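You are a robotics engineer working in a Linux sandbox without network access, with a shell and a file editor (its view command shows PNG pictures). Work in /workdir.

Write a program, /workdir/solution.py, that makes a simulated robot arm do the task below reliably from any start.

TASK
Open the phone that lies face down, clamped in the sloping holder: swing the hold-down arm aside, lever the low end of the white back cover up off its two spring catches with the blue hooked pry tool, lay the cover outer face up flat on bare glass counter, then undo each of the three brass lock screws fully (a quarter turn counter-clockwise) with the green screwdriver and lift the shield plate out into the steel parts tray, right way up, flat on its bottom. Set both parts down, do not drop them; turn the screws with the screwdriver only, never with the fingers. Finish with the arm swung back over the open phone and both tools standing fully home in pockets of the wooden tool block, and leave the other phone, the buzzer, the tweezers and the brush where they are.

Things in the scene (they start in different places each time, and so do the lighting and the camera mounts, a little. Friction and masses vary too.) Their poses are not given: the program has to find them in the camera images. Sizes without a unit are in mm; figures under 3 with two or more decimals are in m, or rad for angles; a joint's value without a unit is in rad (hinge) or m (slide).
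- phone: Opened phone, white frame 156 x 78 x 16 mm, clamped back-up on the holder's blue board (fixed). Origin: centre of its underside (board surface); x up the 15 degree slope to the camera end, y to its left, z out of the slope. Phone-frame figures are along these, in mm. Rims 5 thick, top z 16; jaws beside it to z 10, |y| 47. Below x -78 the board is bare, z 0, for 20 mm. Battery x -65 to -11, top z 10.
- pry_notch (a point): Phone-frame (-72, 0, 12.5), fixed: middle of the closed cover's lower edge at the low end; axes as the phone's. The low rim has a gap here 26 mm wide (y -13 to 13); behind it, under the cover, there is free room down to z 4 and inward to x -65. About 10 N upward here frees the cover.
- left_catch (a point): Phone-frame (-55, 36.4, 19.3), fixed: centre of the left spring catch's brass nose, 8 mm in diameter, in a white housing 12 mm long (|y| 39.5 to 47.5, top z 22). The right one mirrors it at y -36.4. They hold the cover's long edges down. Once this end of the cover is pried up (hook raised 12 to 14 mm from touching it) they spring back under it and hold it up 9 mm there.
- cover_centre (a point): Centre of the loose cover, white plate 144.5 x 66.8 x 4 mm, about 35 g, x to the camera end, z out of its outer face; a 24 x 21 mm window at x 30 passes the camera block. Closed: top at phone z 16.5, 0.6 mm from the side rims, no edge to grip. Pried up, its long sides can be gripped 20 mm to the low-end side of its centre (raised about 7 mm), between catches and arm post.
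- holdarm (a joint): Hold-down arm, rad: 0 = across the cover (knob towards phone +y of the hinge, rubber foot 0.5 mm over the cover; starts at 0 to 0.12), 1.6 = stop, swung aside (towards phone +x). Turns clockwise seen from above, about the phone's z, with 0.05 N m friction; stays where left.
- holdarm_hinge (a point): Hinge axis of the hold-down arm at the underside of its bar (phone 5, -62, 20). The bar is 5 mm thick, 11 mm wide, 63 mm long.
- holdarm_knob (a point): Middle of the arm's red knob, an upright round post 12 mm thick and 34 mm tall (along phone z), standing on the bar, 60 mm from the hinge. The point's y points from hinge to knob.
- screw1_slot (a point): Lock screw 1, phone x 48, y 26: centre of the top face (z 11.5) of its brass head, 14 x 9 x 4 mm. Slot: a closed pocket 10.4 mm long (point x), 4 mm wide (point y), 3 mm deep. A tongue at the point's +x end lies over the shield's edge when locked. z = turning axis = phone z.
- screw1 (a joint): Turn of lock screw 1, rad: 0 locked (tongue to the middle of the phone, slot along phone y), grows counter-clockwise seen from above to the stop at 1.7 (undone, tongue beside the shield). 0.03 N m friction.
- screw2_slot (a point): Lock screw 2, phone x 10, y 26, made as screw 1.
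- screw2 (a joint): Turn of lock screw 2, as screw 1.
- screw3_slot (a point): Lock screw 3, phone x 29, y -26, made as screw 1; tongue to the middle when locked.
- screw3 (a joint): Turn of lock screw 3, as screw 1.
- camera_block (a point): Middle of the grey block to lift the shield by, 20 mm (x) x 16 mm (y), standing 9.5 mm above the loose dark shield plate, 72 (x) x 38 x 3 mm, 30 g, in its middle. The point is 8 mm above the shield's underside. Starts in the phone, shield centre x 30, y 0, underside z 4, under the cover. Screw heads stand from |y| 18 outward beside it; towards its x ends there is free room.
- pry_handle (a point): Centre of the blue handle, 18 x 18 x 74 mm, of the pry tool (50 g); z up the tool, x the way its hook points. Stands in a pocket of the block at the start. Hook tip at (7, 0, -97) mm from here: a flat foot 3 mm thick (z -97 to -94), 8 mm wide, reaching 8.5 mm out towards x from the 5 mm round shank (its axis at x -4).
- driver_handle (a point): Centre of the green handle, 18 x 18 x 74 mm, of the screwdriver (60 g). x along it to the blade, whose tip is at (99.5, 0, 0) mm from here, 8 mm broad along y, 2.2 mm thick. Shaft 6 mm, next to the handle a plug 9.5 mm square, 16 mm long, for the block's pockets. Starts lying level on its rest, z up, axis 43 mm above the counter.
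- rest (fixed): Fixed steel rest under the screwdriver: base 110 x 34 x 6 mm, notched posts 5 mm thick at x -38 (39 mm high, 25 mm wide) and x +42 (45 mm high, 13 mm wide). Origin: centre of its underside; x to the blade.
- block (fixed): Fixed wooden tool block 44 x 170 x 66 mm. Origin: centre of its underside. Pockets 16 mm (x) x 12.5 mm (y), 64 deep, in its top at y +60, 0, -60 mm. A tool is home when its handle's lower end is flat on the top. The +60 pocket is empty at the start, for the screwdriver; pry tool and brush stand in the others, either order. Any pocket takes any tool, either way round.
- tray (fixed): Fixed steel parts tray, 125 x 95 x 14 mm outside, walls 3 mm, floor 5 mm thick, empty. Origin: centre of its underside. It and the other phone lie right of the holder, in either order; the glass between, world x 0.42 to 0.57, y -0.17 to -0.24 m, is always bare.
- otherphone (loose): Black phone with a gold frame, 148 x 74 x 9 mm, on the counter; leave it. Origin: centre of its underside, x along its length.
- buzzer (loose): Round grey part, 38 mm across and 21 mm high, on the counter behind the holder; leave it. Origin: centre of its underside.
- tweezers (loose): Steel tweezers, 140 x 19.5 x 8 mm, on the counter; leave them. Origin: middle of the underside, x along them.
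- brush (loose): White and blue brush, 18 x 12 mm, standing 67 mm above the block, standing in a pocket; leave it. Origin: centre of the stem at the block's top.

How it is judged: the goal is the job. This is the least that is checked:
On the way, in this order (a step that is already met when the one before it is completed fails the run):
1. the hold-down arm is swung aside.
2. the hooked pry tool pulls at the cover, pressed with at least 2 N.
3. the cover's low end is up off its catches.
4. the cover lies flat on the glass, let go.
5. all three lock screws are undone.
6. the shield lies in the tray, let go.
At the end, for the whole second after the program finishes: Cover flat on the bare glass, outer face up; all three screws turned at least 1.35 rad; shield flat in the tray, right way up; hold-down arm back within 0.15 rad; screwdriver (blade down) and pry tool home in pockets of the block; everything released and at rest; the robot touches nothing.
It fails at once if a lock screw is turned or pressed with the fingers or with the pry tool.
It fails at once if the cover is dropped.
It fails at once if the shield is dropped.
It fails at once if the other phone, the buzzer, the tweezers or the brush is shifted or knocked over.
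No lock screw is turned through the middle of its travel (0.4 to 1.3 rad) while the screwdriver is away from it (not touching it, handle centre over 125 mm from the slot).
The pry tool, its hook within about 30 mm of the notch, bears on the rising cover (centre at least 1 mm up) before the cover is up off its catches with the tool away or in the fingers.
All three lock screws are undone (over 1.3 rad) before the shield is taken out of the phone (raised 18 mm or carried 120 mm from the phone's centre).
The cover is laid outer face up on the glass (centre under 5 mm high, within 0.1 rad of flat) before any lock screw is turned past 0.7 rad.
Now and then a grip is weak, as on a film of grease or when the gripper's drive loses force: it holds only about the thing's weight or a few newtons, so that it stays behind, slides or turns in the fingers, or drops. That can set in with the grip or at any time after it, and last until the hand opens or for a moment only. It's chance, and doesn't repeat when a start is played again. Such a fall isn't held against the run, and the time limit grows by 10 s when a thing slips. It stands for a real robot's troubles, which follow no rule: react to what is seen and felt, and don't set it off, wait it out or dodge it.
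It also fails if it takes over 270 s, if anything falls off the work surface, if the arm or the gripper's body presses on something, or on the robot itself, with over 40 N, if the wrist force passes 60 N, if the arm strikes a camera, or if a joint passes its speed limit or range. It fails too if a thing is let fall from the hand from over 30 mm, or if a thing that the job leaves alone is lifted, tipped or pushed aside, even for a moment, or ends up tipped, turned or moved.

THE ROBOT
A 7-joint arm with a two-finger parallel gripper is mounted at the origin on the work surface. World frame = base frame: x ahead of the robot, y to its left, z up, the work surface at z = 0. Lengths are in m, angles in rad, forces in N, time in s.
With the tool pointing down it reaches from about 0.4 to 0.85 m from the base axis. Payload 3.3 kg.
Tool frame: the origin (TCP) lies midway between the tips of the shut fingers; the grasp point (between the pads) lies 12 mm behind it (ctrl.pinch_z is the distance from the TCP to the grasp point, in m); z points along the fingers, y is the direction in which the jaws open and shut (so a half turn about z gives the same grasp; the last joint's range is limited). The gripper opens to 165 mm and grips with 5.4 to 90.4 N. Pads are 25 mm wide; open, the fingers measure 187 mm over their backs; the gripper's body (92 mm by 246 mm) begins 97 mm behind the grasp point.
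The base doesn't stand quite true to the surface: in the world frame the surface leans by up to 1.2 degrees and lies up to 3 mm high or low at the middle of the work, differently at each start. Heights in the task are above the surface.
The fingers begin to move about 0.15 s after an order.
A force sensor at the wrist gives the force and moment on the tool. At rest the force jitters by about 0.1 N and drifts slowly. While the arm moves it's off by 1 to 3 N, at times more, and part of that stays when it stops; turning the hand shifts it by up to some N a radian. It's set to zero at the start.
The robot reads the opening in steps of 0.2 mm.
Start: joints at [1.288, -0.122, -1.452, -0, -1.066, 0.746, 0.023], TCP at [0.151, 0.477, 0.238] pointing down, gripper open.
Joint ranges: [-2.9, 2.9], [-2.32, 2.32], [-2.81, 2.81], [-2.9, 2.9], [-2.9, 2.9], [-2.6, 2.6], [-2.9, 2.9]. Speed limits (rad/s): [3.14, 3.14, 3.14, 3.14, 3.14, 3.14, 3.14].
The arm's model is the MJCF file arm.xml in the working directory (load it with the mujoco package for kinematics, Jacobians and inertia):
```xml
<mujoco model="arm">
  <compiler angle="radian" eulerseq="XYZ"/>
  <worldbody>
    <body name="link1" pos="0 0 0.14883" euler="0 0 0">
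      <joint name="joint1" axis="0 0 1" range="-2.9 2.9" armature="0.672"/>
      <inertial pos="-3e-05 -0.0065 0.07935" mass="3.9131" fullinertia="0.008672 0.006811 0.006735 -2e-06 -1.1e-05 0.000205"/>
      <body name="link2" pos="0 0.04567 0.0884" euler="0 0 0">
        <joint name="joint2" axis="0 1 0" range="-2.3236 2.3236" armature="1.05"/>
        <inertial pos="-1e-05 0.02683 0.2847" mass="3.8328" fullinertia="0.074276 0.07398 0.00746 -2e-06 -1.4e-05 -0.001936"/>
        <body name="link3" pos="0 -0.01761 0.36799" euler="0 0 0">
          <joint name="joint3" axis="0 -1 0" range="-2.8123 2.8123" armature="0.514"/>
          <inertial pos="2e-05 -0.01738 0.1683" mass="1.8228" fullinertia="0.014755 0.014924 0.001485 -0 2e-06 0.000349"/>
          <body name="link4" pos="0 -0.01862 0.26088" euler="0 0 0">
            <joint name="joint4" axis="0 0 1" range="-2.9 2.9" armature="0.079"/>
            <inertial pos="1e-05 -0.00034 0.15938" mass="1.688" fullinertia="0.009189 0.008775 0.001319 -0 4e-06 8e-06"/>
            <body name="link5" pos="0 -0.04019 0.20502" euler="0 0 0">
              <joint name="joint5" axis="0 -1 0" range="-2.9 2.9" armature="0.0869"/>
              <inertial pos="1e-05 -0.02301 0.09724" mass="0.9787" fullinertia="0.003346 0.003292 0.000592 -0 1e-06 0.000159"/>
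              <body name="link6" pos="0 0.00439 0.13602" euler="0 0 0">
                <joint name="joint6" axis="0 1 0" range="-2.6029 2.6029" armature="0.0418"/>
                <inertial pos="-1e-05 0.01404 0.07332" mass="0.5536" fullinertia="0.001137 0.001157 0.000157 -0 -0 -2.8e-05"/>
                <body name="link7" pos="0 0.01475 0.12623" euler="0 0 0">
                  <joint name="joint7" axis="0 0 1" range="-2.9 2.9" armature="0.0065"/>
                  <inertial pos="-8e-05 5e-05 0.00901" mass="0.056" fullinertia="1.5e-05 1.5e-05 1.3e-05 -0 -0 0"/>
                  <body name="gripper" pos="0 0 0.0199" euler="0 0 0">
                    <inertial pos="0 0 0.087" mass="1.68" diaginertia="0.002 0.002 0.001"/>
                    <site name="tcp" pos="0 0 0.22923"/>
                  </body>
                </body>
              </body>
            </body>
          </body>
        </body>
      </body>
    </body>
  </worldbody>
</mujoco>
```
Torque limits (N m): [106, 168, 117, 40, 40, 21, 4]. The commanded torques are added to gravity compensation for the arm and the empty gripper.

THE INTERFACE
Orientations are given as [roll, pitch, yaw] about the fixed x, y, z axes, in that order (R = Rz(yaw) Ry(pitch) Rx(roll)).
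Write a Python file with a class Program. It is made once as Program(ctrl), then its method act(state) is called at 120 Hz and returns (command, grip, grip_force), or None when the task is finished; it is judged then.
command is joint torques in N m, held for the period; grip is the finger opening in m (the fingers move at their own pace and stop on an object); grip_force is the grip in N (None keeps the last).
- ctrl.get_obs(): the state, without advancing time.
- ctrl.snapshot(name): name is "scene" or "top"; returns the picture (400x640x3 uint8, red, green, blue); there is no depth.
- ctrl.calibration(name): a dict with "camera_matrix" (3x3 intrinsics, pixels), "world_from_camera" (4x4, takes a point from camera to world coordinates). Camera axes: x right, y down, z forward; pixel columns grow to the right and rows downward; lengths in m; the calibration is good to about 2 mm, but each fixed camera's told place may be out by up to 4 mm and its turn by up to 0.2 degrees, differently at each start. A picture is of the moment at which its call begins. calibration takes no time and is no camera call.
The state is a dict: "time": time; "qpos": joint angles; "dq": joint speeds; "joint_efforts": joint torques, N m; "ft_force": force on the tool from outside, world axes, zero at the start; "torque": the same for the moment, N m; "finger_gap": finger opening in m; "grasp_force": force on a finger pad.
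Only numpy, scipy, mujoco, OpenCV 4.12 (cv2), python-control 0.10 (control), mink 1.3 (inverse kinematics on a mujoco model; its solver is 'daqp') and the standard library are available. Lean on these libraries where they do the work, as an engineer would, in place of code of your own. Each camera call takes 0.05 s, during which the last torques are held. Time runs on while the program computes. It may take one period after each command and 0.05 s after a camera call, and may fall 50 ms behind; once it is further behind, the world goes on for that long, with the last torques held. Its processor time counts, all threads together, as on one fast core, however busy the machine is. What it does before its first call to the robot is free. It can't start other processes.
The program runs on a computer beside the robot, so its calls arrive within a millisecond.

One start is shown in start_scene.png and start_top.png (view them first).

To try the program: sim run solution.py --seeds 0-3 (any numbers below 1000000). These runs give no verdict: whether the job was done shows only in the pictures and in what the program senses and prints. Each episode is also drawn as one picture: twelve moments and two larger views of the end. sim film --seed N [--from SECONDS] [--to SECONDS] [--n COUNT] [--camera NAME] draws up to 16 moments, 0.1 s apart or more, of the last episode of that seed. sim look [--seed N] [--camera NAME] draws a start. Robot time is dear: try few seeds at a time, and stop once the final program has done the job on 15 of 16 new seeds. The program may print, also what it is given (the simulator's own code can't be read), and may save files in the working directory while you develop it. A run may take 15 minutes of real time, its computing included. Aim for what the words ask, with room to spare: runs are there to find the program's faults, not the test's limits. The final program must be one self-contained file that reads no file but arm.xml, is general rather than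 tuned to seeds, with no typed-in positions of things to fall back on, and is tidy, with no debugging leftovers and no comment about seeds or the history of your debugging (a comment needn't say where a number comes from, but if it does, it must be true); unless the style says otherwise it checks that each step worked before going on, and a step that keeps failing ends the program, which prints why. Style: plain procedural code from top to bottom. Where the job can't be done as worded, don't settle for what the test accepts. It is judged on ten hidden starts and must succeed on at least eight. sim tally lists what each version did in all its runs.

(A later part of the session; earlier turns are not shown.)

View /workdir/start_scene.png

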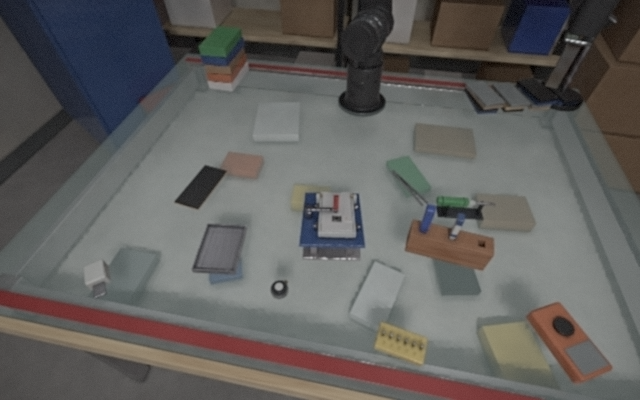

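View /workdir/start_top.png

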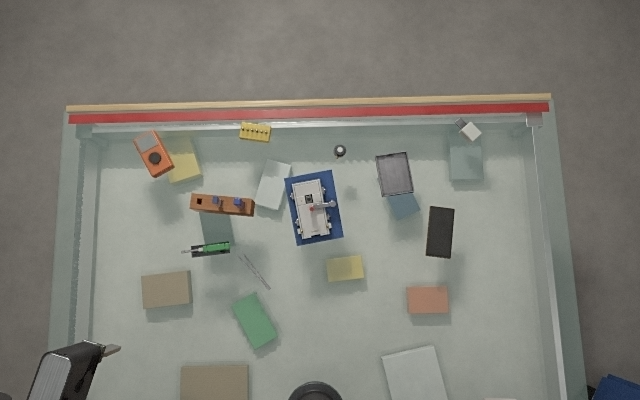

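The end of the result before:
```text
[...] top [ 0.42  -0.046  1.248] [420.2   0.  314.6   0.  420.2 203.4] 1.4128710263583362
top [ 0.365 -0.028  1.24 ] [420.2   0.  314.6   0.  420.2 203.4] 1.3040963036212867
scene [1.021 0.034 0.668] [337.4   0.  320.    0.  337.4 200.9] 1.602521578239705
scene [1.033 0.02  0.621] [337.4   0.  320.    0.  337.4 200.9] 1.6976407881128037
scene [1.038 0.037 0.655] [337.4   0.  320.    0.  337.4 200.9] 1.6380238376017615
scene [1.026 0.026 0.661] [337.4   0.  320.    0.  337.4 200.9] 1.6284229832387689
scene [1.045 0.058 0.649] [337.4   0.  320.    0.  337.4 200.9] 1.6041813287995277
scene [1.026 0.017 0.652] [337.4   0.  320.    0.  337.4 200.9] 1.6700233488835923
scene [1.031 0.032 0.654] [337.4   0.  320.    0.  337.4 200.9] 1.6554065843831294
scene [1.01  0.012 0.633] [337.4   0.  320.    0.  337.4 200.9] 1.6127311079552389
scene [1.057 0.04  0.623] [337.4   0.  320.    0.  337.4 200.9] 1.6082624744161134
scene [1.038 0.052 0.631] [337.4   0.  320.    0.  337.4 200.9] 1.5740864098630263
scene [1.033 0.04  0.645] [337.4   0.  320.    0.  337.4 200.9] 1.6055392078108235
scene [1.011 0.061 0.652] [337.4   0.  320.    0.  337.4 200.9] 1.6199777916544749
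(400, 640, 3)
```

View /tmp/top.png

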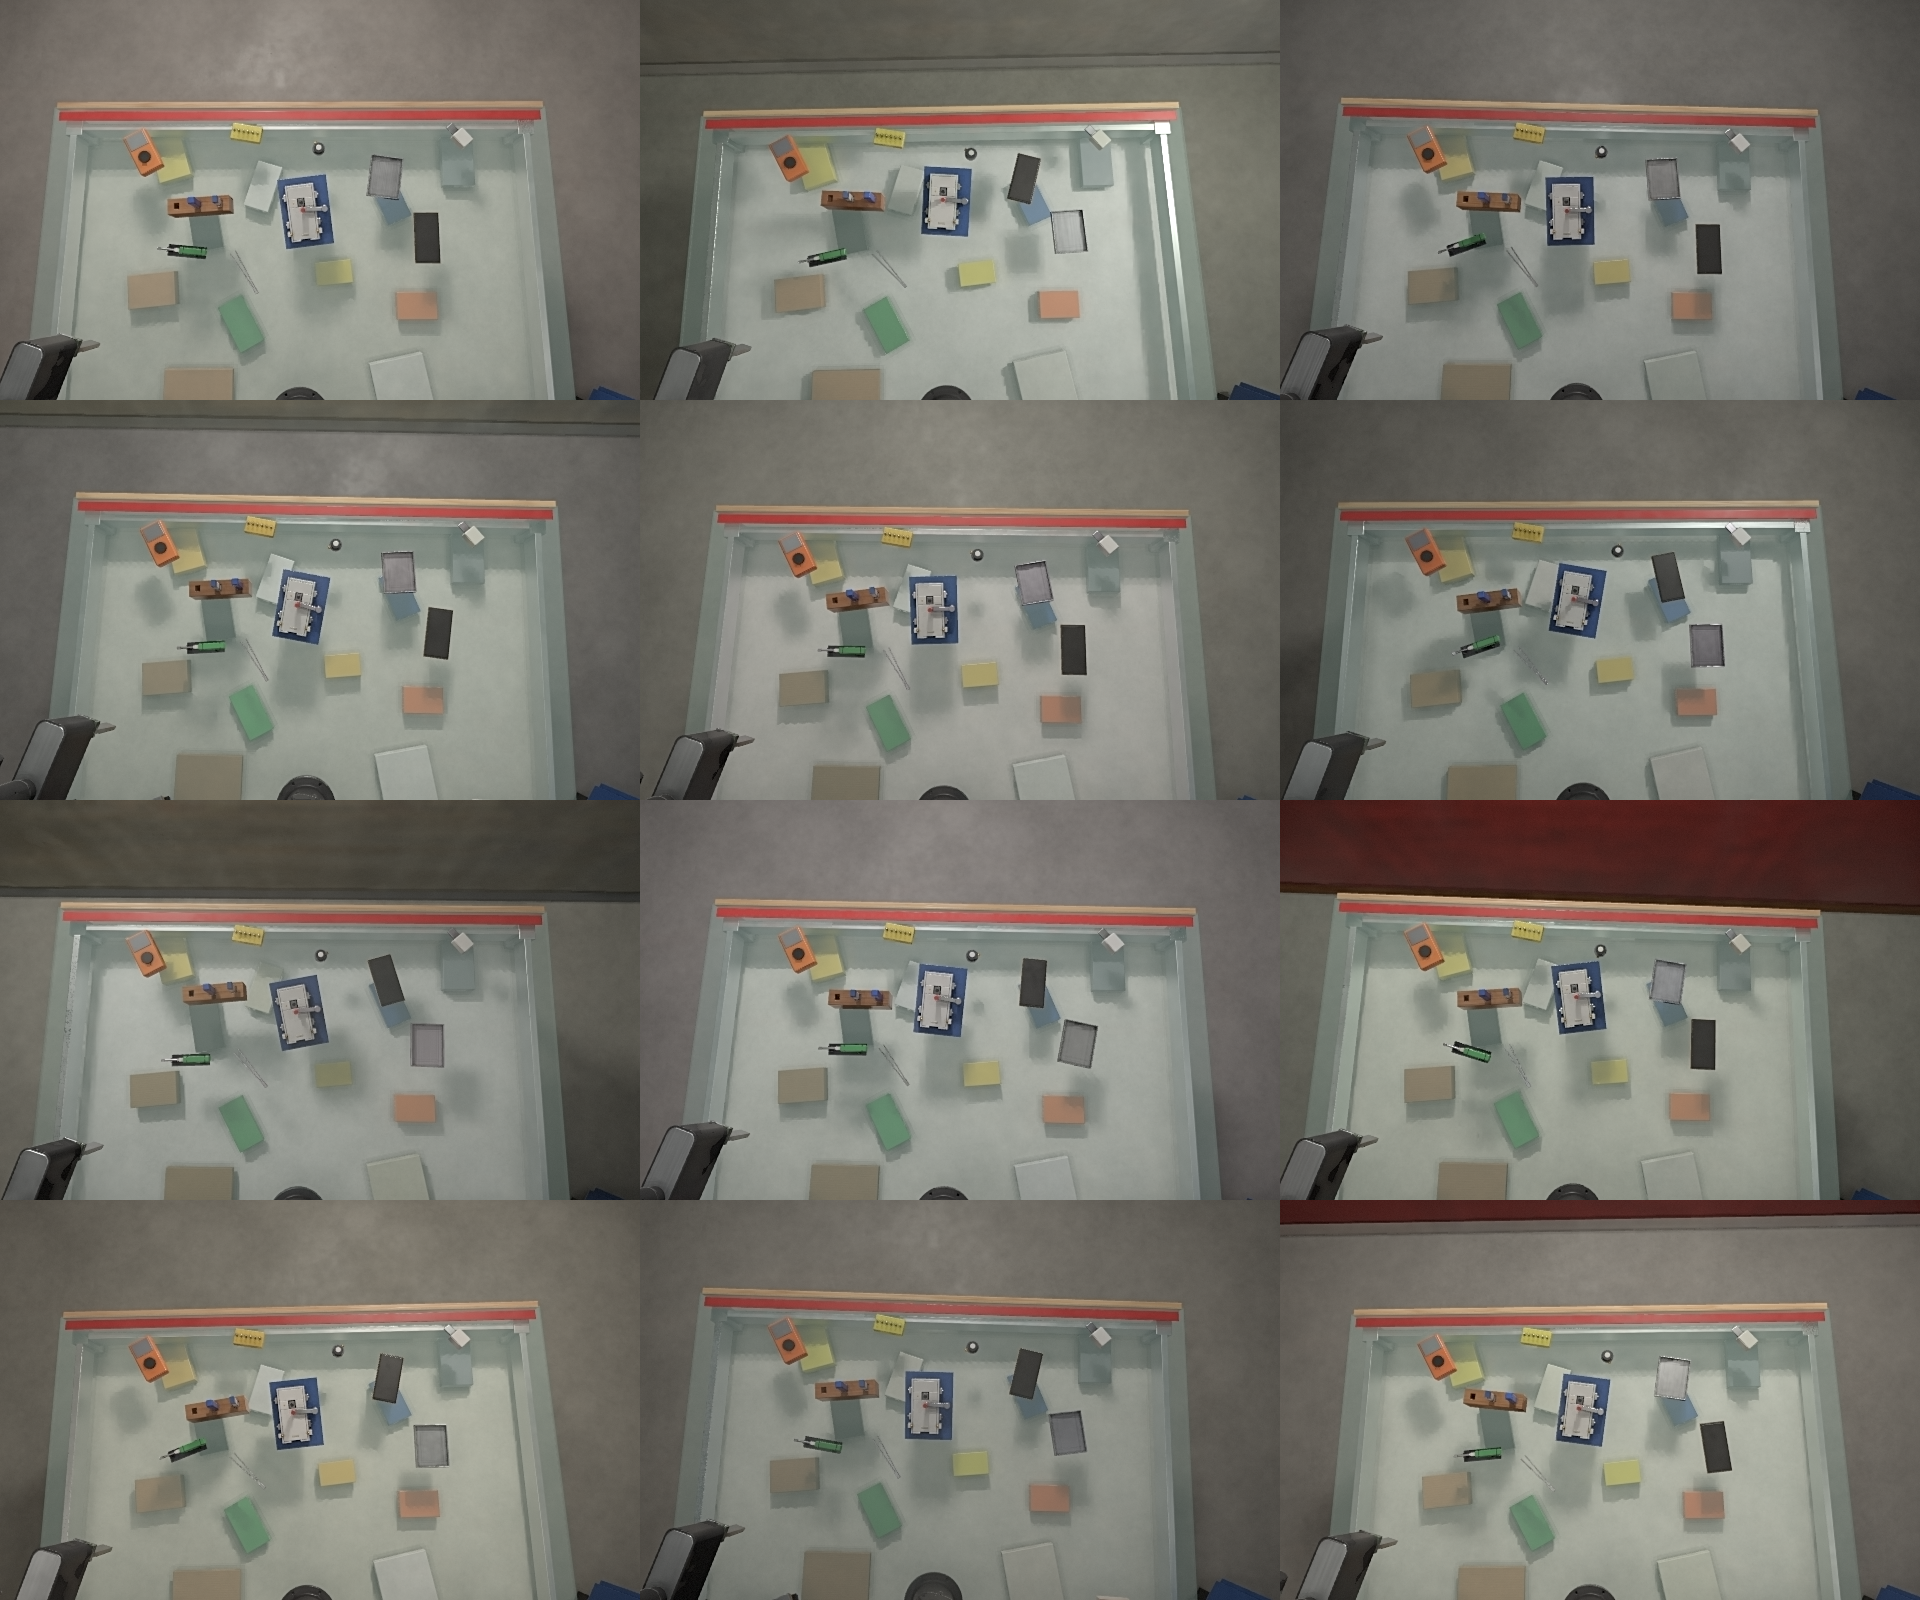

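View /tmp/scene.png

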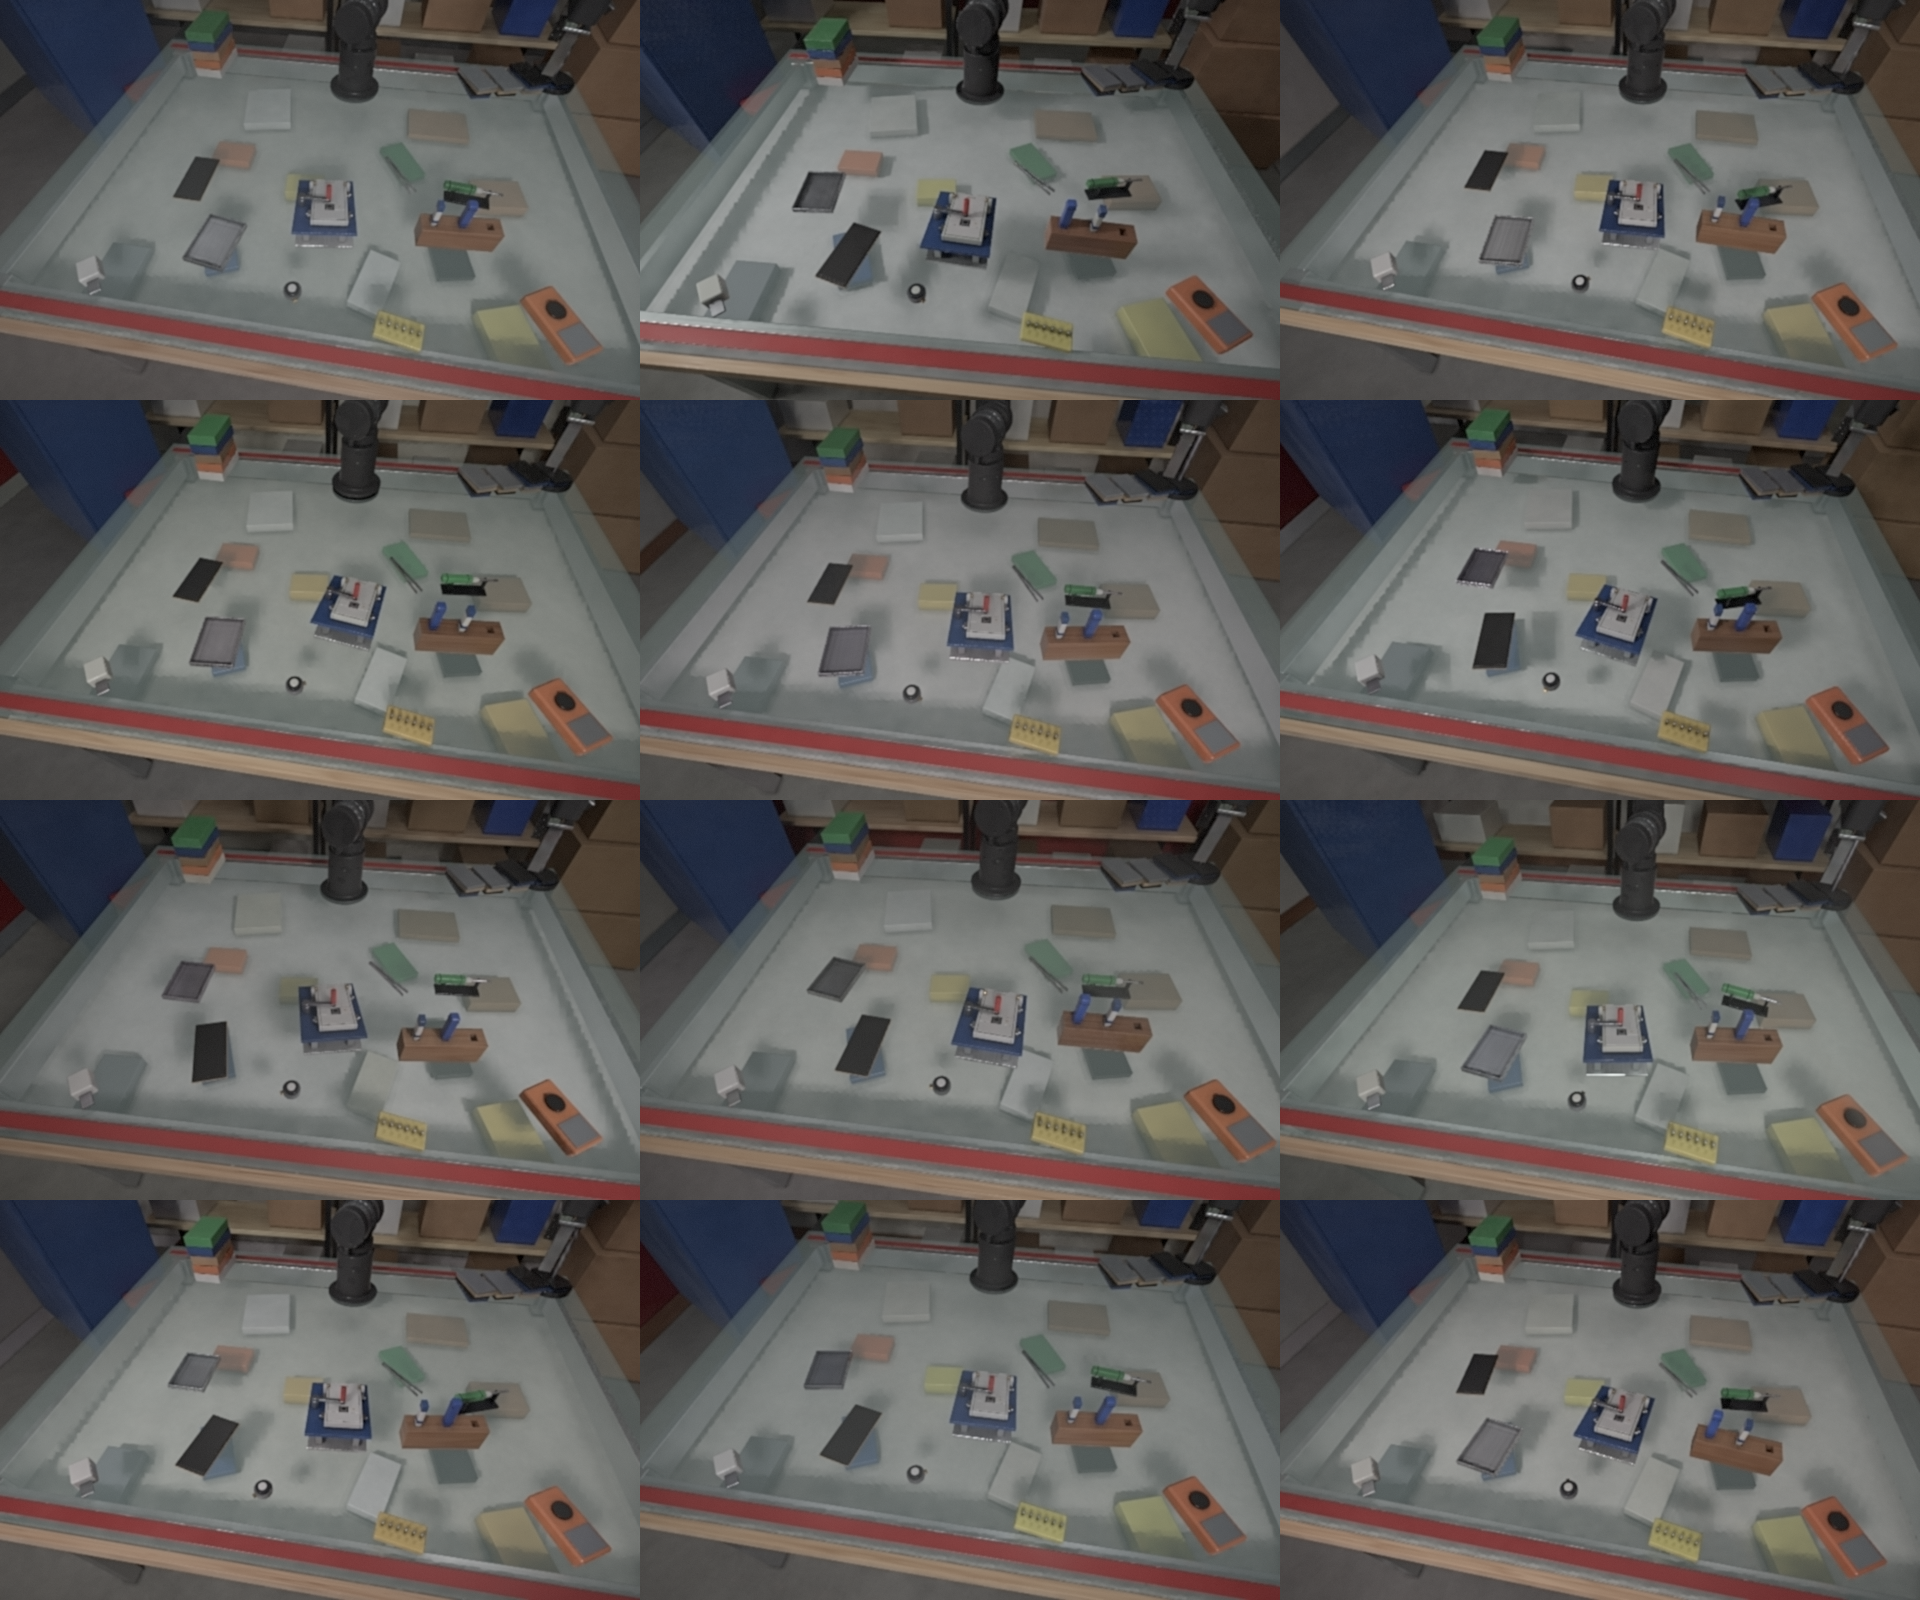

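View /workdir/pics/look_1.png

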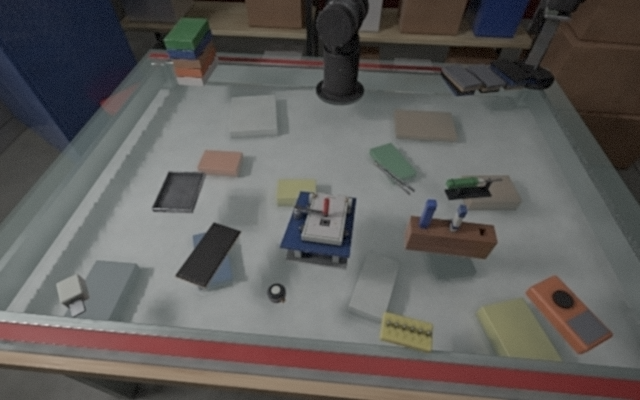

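```bash
cd /workdir; cat > dev/ident.py <<'E'
import numpy as np, pickle, mujoco, mink, time
from scipy.spatial.transform import Rotation as Rot
m=mujoco.MjModel.from_xml_path('arm.xml'); d=mujoco.MjData(m)
cfg=mink.Configuration(m)
ft=mink.FrameTask('tcp','site',1.0,0.3); pt=mink.PostureTask(m,1e-3); pt.set_target(np.array([0,0.1,-1.3,0,-1.0,0.75,0]))
def ik(p,R,q):
    cfg.update(q); ft.set_target(mink.SE3.from_rotation_and_translation(mink.SO3.from_matrix(R),np.array(p,float)))
    for i in range(100): cfg.integrate_inplace(mink.solve_ik(cfg,[ft,pt],1,'daqp',1e-4),0.3)
    return cfg.q.copy()
D=np.diag([-1.,1,-1])
q0=np.array([1.288,-0.122,-1.452,0,-1.066,0.746,0.023])
qa=ik([.55,0,.25],D,q0)
qb=ik([.80,0.03,.36],Rot.from_euler('y',-0.7).as_matrix()@D,qa)
qc=qb.copy(); qc[6]+=1.57
print(qa,qb)
class Program:
    def __init__(s,c): s.c=c; s.g=s.run(); s.log=[]; s.st=c.get_obs(); s.im={}; s.grip=.165
    def go(s,a,b,T,w=20):
        t0=s.st['time']
        while s.st['time']<t0+T:
            u=(s.st['time']-t0)/T
            q=a+(b-a)*(10*u**3-15*u**4+6*u**5); v=(b-a)*30*u*u*(1-u)**2/T; ac=(b-a)*(60*u-180*u*u+120*u**3)/T/T
            d.qpos[:]=s.st['qpos']; d.qvel[:]=v; mujoco.mj_forward(m,d); M=np.zeros((7,7)); mujoco.mj_fullM(m,M,d.qM) if hasattr(d,'qM') else mujoco.mj_fullM(m,d,M)
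            tau=M@(ac+w*w*(q-s.st['qpos'])+1.6*w*(v-s.st['dq']))
            s.log.append(dict(s.st,qr=q,vr=v,tau=tau,g=s.grip))
            yield tau,s.grip,30
    def run(s):
        q=s.st['qpos']
        yield from s.go(q,qa,2.0)
        yield from s.go(qa,qa,.5)
        e=np.array([1,1,1,1,1,1,1])*.06
        yield from s.go(qa,qa+e,2.0)
        s.grip=0
        yield from s.go(qa+e,qa,2.0)
        yield from s.go(qa,qa+4*e,.8)
        yield from s.go(qa+4*e,qa,.8)
        s.grip=.03
        yield from s.go(qa,qb,2)
        yield from s.go(qb,qb,.4)
        s.im['a']=(s.c.snapshot('scene'),s.c.snapshot('top'),s.st['qpos'])
        yield from s.go(qb,qc,1.5)
        yield from s.go(qc,qc,.4)
        s.im['b']=(s.c.snapshot('scene'),s.c.snapshot('top'),s.st['qpos'])
        pickle.dump((s.log,s.im,s.c.calibration('scene')),open('data/ident.pkl','wb'))
    def act(s,st):
        s.st=st; return next(s.g,None)
E
python -c "
import mujoco;print(mujoco.__version__, mujoco.mj_fullM.__doc__)
import dev.ident
import matplotlib"
```

```text
3.10.0 mj_fullM(m: mujoco._structs.MjModel, d: mujoco._structs.MjData, dst: typing.Annotated[numpy.typing.NDArray[numpy.float64], "[m, n]", "flags.writeable", "flags.c_contiguous"]) -> None

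Convert sparse inertia matrix into full (i.e. dense) matrix.

[ 2.11101745e-02  4.15309001e-03 -1.31611637e+00  3.83339250e-07
 -1.02743024e+00  7.93893756e-01  2.11100350e-02] [ 0.08426438 -0.03770051 -1.37873476 -0.06077793 -0.73117016  0.37189164
  0.09194129]
```

```bash
cd /workdir; sim run dev/ident.py --seeds 0; cat > dev/p1.py <<'E'
import pickle,numpy as np,cv2,matplotlib; matplotlib.use('Agg'); import matplotlib.pyplot as P
L,im,cal=pickle.load(open('data/ident.pkl','rb'))
A={k:np.array([l[k] for l in L]) for k in L[0]}
t=A['time'];f,ax=P.subplots(7,3,figsize=(20,16))
for j in range(7):
    ax[j,0].plot(t,(A['qr']-A['qpos'])[:,j]*1e3); ax[j,1].plot(t,A['tau'][:,j]); ax[j,1].plot(t,A['vr'][:,j]); ax[j,0].grid();ax[j,1].grid()
ax[0,2].plot(t,A['ft_force']);ax[1,2].plot(t,A['torque']);ax[2,2].plot(t,A['finger_gap']);ax[3,2].plot(t,A['grasp_force']);ax[4,2].plot(t[:780],A['dq'][:780,[1,5]]);ax[5,2].plot(t,A['joint_efforts'][:,[0,3,6]]);ax[6,2].plot(np.diff(t))
P.tight_layout();P.savefig('/tmp/p.png',dpi=90)
print(A['qpos'][285:300],A['dq'][285:300].std(0))
cv2.imwrite('/tmp/z.png',np.vstack([np.hstack([cv2.resize(im[k][i][:,:,::-1],None,fx=1.5,fy=1.5,interpolation=cv2.INTER_CUBIC) for i in (0,1)]) for k in 'ab']))
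E
python dev/p1.py
```

View /tmp/p.png

View /tmp/z.png

```text
seed 0: stopped at 0.00 s: the program stopped with an error, or used up its computing time (0.0 s)
  peaks (forces smoothed over 0.04 s; joint_speed as a share of its limit): {'wrist_N': 0.0, 'joint_speed': 0.0}
  printed:
    Traceback (most recent call last):
      File "/workdir/dev/ident.py", line 46, in act
        s.st=st; return next(s.g,None)
                        ~~~~^^^^^^^^^^
      File "/workdir/dev/ident.py", line 29, in run
        yield from s.go(q,qa,2.0)
      File "/workdir/dev/ident.py", line 23, in go
        d.qpos[:]=s.st['qpos']; d.qvel[:]=v; mujoco.mj_forward(m,d); M=np.zeros((7,7)); mujoco.mj_fullM(m,M,d.qM) if hasattr(d,'qM') else mujoco.mj_fullM(m,d,M)
                                                                                        ~~~~~~~~~~~~~~~^^^^^^^^^^
    TypeError: mj_fullM(): incompatible function arguments. The following argument types are supported:
        1. (m: mujoco._structs.MjModel, d: mujoco._structs.MjData, dst: typing.Annotated[numpy.typing.NDArray[numpy.float64], "[m, n]", "flags.writeable", "flags.c_contiguous"]) -> None
    
    Invoked with: <mujoco._structs.MjModel object at 0x7f96e6c29bb0>, array([[0., 0., 0., 0., 0., 0., 0.],
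           [0., 0., 0., 0., 0., 0., 0.],
           [0., 0., 0., 0., 0., 0., 0.],
           [0., 0., 0., 0., 0., 0., 0.],
           [0., 0., 0., 0., 0., 0., 0.],
           [0., 0., 0., 0., 0., 0., 0.],
           [0., 0., 0., 0., 0., 0., 0.]]), array([ 1.78375985e+00,  3.41434395e+00, -6.95907982e-02,  1.92374210e+00,
           -1.23571949e+00,  4.98546784e-03,  3.22290619e-01, -5.50115859e-02,
            5.96960262e-02,  3.92712692e-01,  3.28330678e-01, -3.96617889e-03,
            2.84142325e-01, -1.75507236e-03,  1.12410673e-02,  1.40279611e-01,
           -1.42501589e-01, -2.20262990e-03, -9.37684432e-02, -6.68417224e-02,
           -4.94141272e-03,  7.51300050e-03, -3.64610046e-07,  6.34450539e-07,
           -2.42138594e-04, -1.36691669e-06,  2.35175810e-06, -1.01523329e-03])
    [ 2.11101745e-02  4.15309001e-03 -1.31611637e+00  3.83339250e-07
     -1.02743024e+00  7.93893756e-01  2.11100350e-02] [ 0.08426438 -0.03770051 -1.37873476 -0.06077793 -0.73117016  0.37189164
      0.09194129]
1 run
Traceback (most recent call last):
  File "/workdir/dev/p1.py", line 2, in <module>
    L,im,cal=pickle.load(open('data/ident.pkl','rb'))
                         ~~~~^^^^^^^^^^^^^^^^^^^^^^^
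FileNotFoundError: [Errno 2] No such file or directory: 'data/ident.pkl'
```

```text
The path /tmp/p.png does not exist. Please provide a valid path.
```

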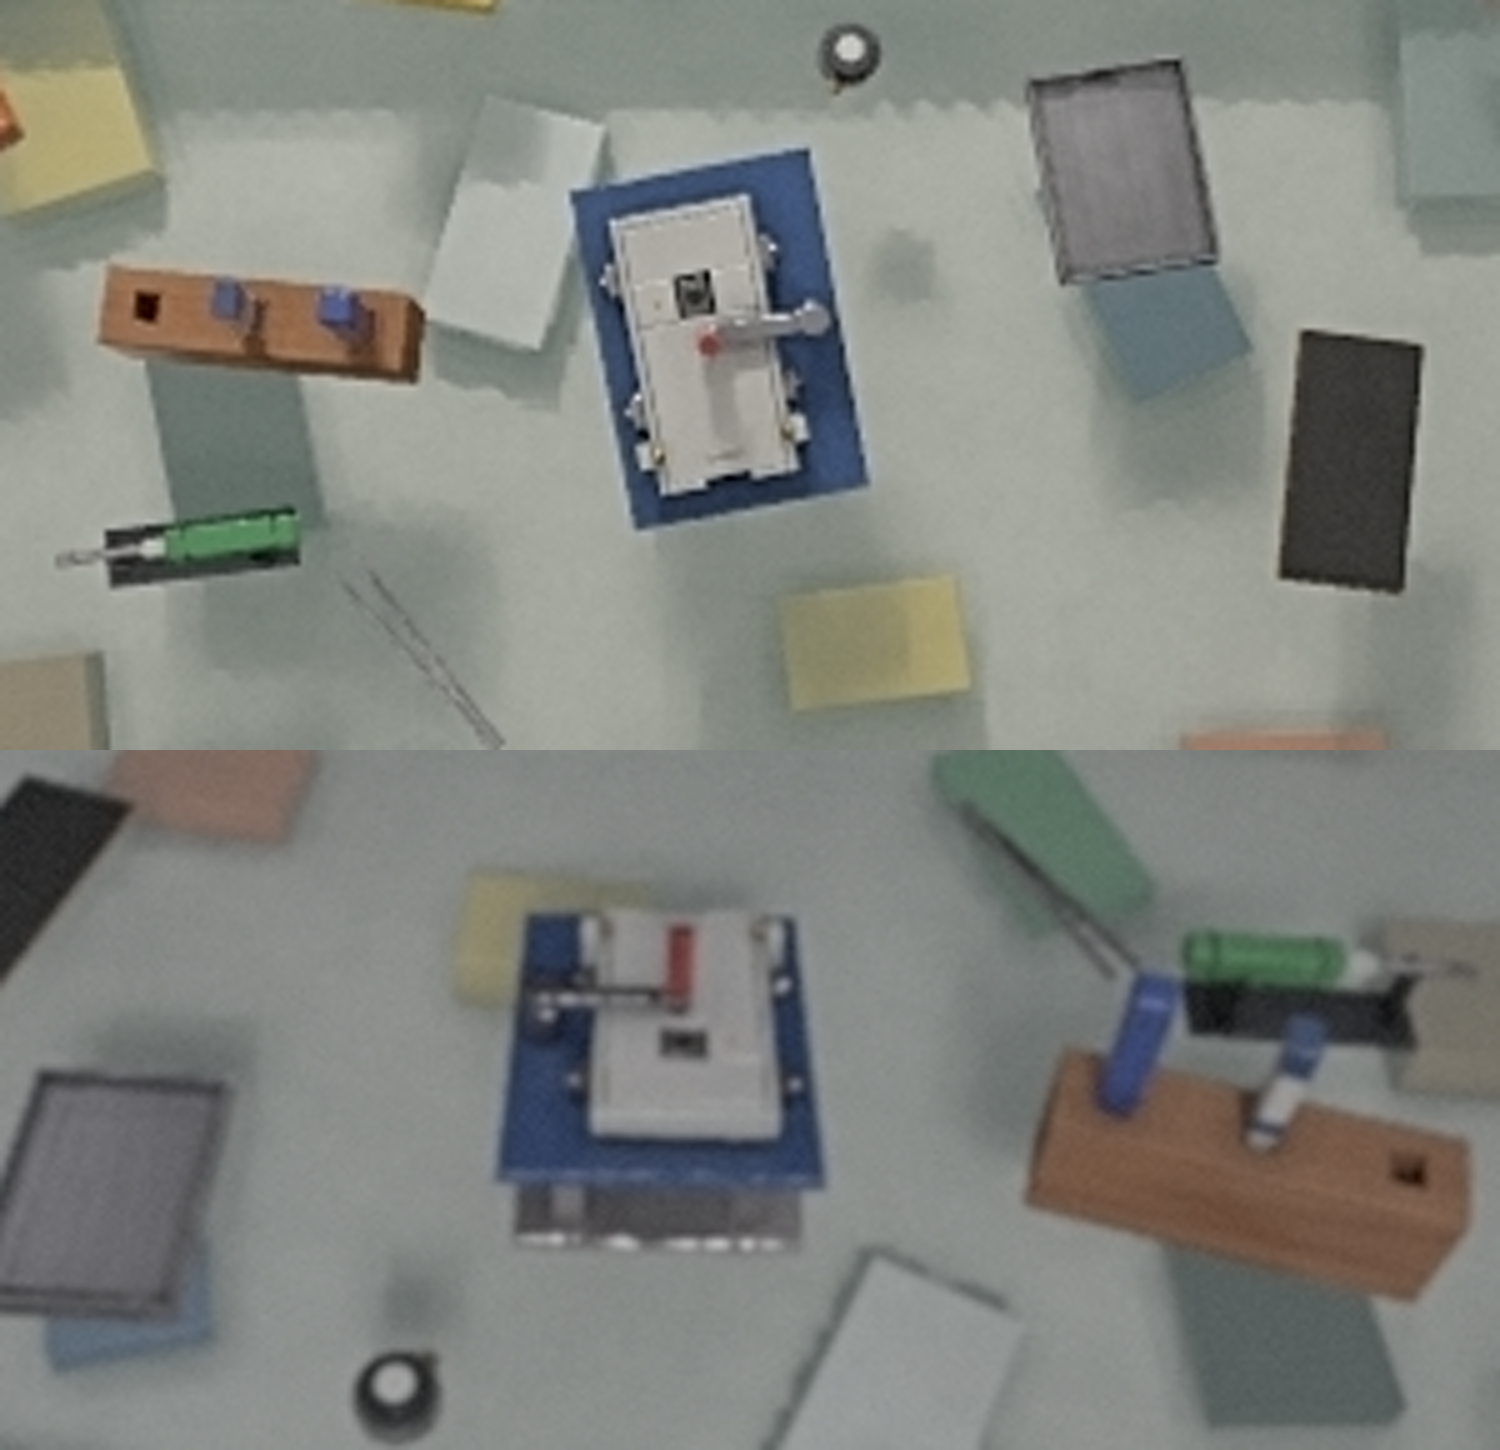

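```bash
cd /workdir; sed -i "s/mujoco.mj_fullM(m,M,d.qM) if hasattr(d,'qM') else //" dev/ident.py; sim run dev/ident.py --seeds 0; python dev/p1.py
```

View /tmp/p.png

View /tmp/z.png

```text
seed 0: ran (13.85 s, 0.05 s of it while the program computed)
  peaks (forces smoothed over 0.04 s; joint_speed as a share of its limit): {'wrist_N': 5.16, 'joint_speed': 0.62}
  printed:
    [ 2.11101745e-02  4.15309001e-03 -1.31611637e+00  3.83339250e-07
     -1.02743024e+00  7.93893756e-01  2.11100350e-02] [ 0.08426438 -0.03770051 -1.37873476 -0.06077793 -0.73117016  0.37189164
      0.09194129]
seed 0 drawn, picture: /workdir/pics/film_14_0.png
1 run
[[ 0.02373028 -0.00321665 -1.32661198 -0.00349061 -1.03524473  0.76954175
   0.02251382]
 [ 0.02372596 -0.00321645 -1.32661315 -0.0035032  -1.0352422   0.76953831
   0.02251191]
 [ 0.02372546 -0.00321571 -1.32660953 -0.00350136 -1.03524216  0.76954282
   0.02251118]
 [ 0.02372625 -0.00321544 -1.3266061  -0.00350014 -1.0352379   0.76953266
   0.02251173]
 [ 0.02372862 -0.00321217 -1.32660871 -0.00349552 -1.03523342  0.76953062
   0.02251332]
 [ 0.02373266 -0.00321491 -1.32660733 -0.00348945 -1.0352413   0.76953573
   0.02251309]
 [ 0.0237326  -0.00321837 -1.32661203 -0.00349136 -1.03524164  0.76954115
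   0.02251711]
 [ 0.02373389 -0.00321619 -1.32660918 -0.00349469 -1.03524059  0.76953637
   0.02251249]
 [ 0.02372846 -0.00321061 -1.32661022 -0.00349284 -1.03523812  0.76953501
   0.02251316]
 [ 0.0237299  -0.003212   -1.32660866 -0.0034952  -1.0352382   0.76953168
   0.0225119 ]
 [ 0.02372816 -0.00321469 -1.32661058 -0.003493   -1.03523767  0.76953367
   0.02251662]
 [ 0.0237277  -0.00321179 -1.32661158 -0.00349941 -1.03523702  0.76953176
   0.02251329]
 [ 0.02372293 -0.00321284 -1.32660802 -0.00349855 -1.0352428   0.76953664
   0.02251126]
 [ 0.02372715 -0.00321517 -1.32661292 -0.00349462 -1.03523864  0.76953737
   0.02251374]
 [ 0.02372917 -0.0032118  -1.32660832 -0.00349437 -1.03524225  0.76953478
   0.02251044]] [0.00217072 0.00177975 0.00155352 0.00140161 0.001722   0.00144311
 0.00145896]
```

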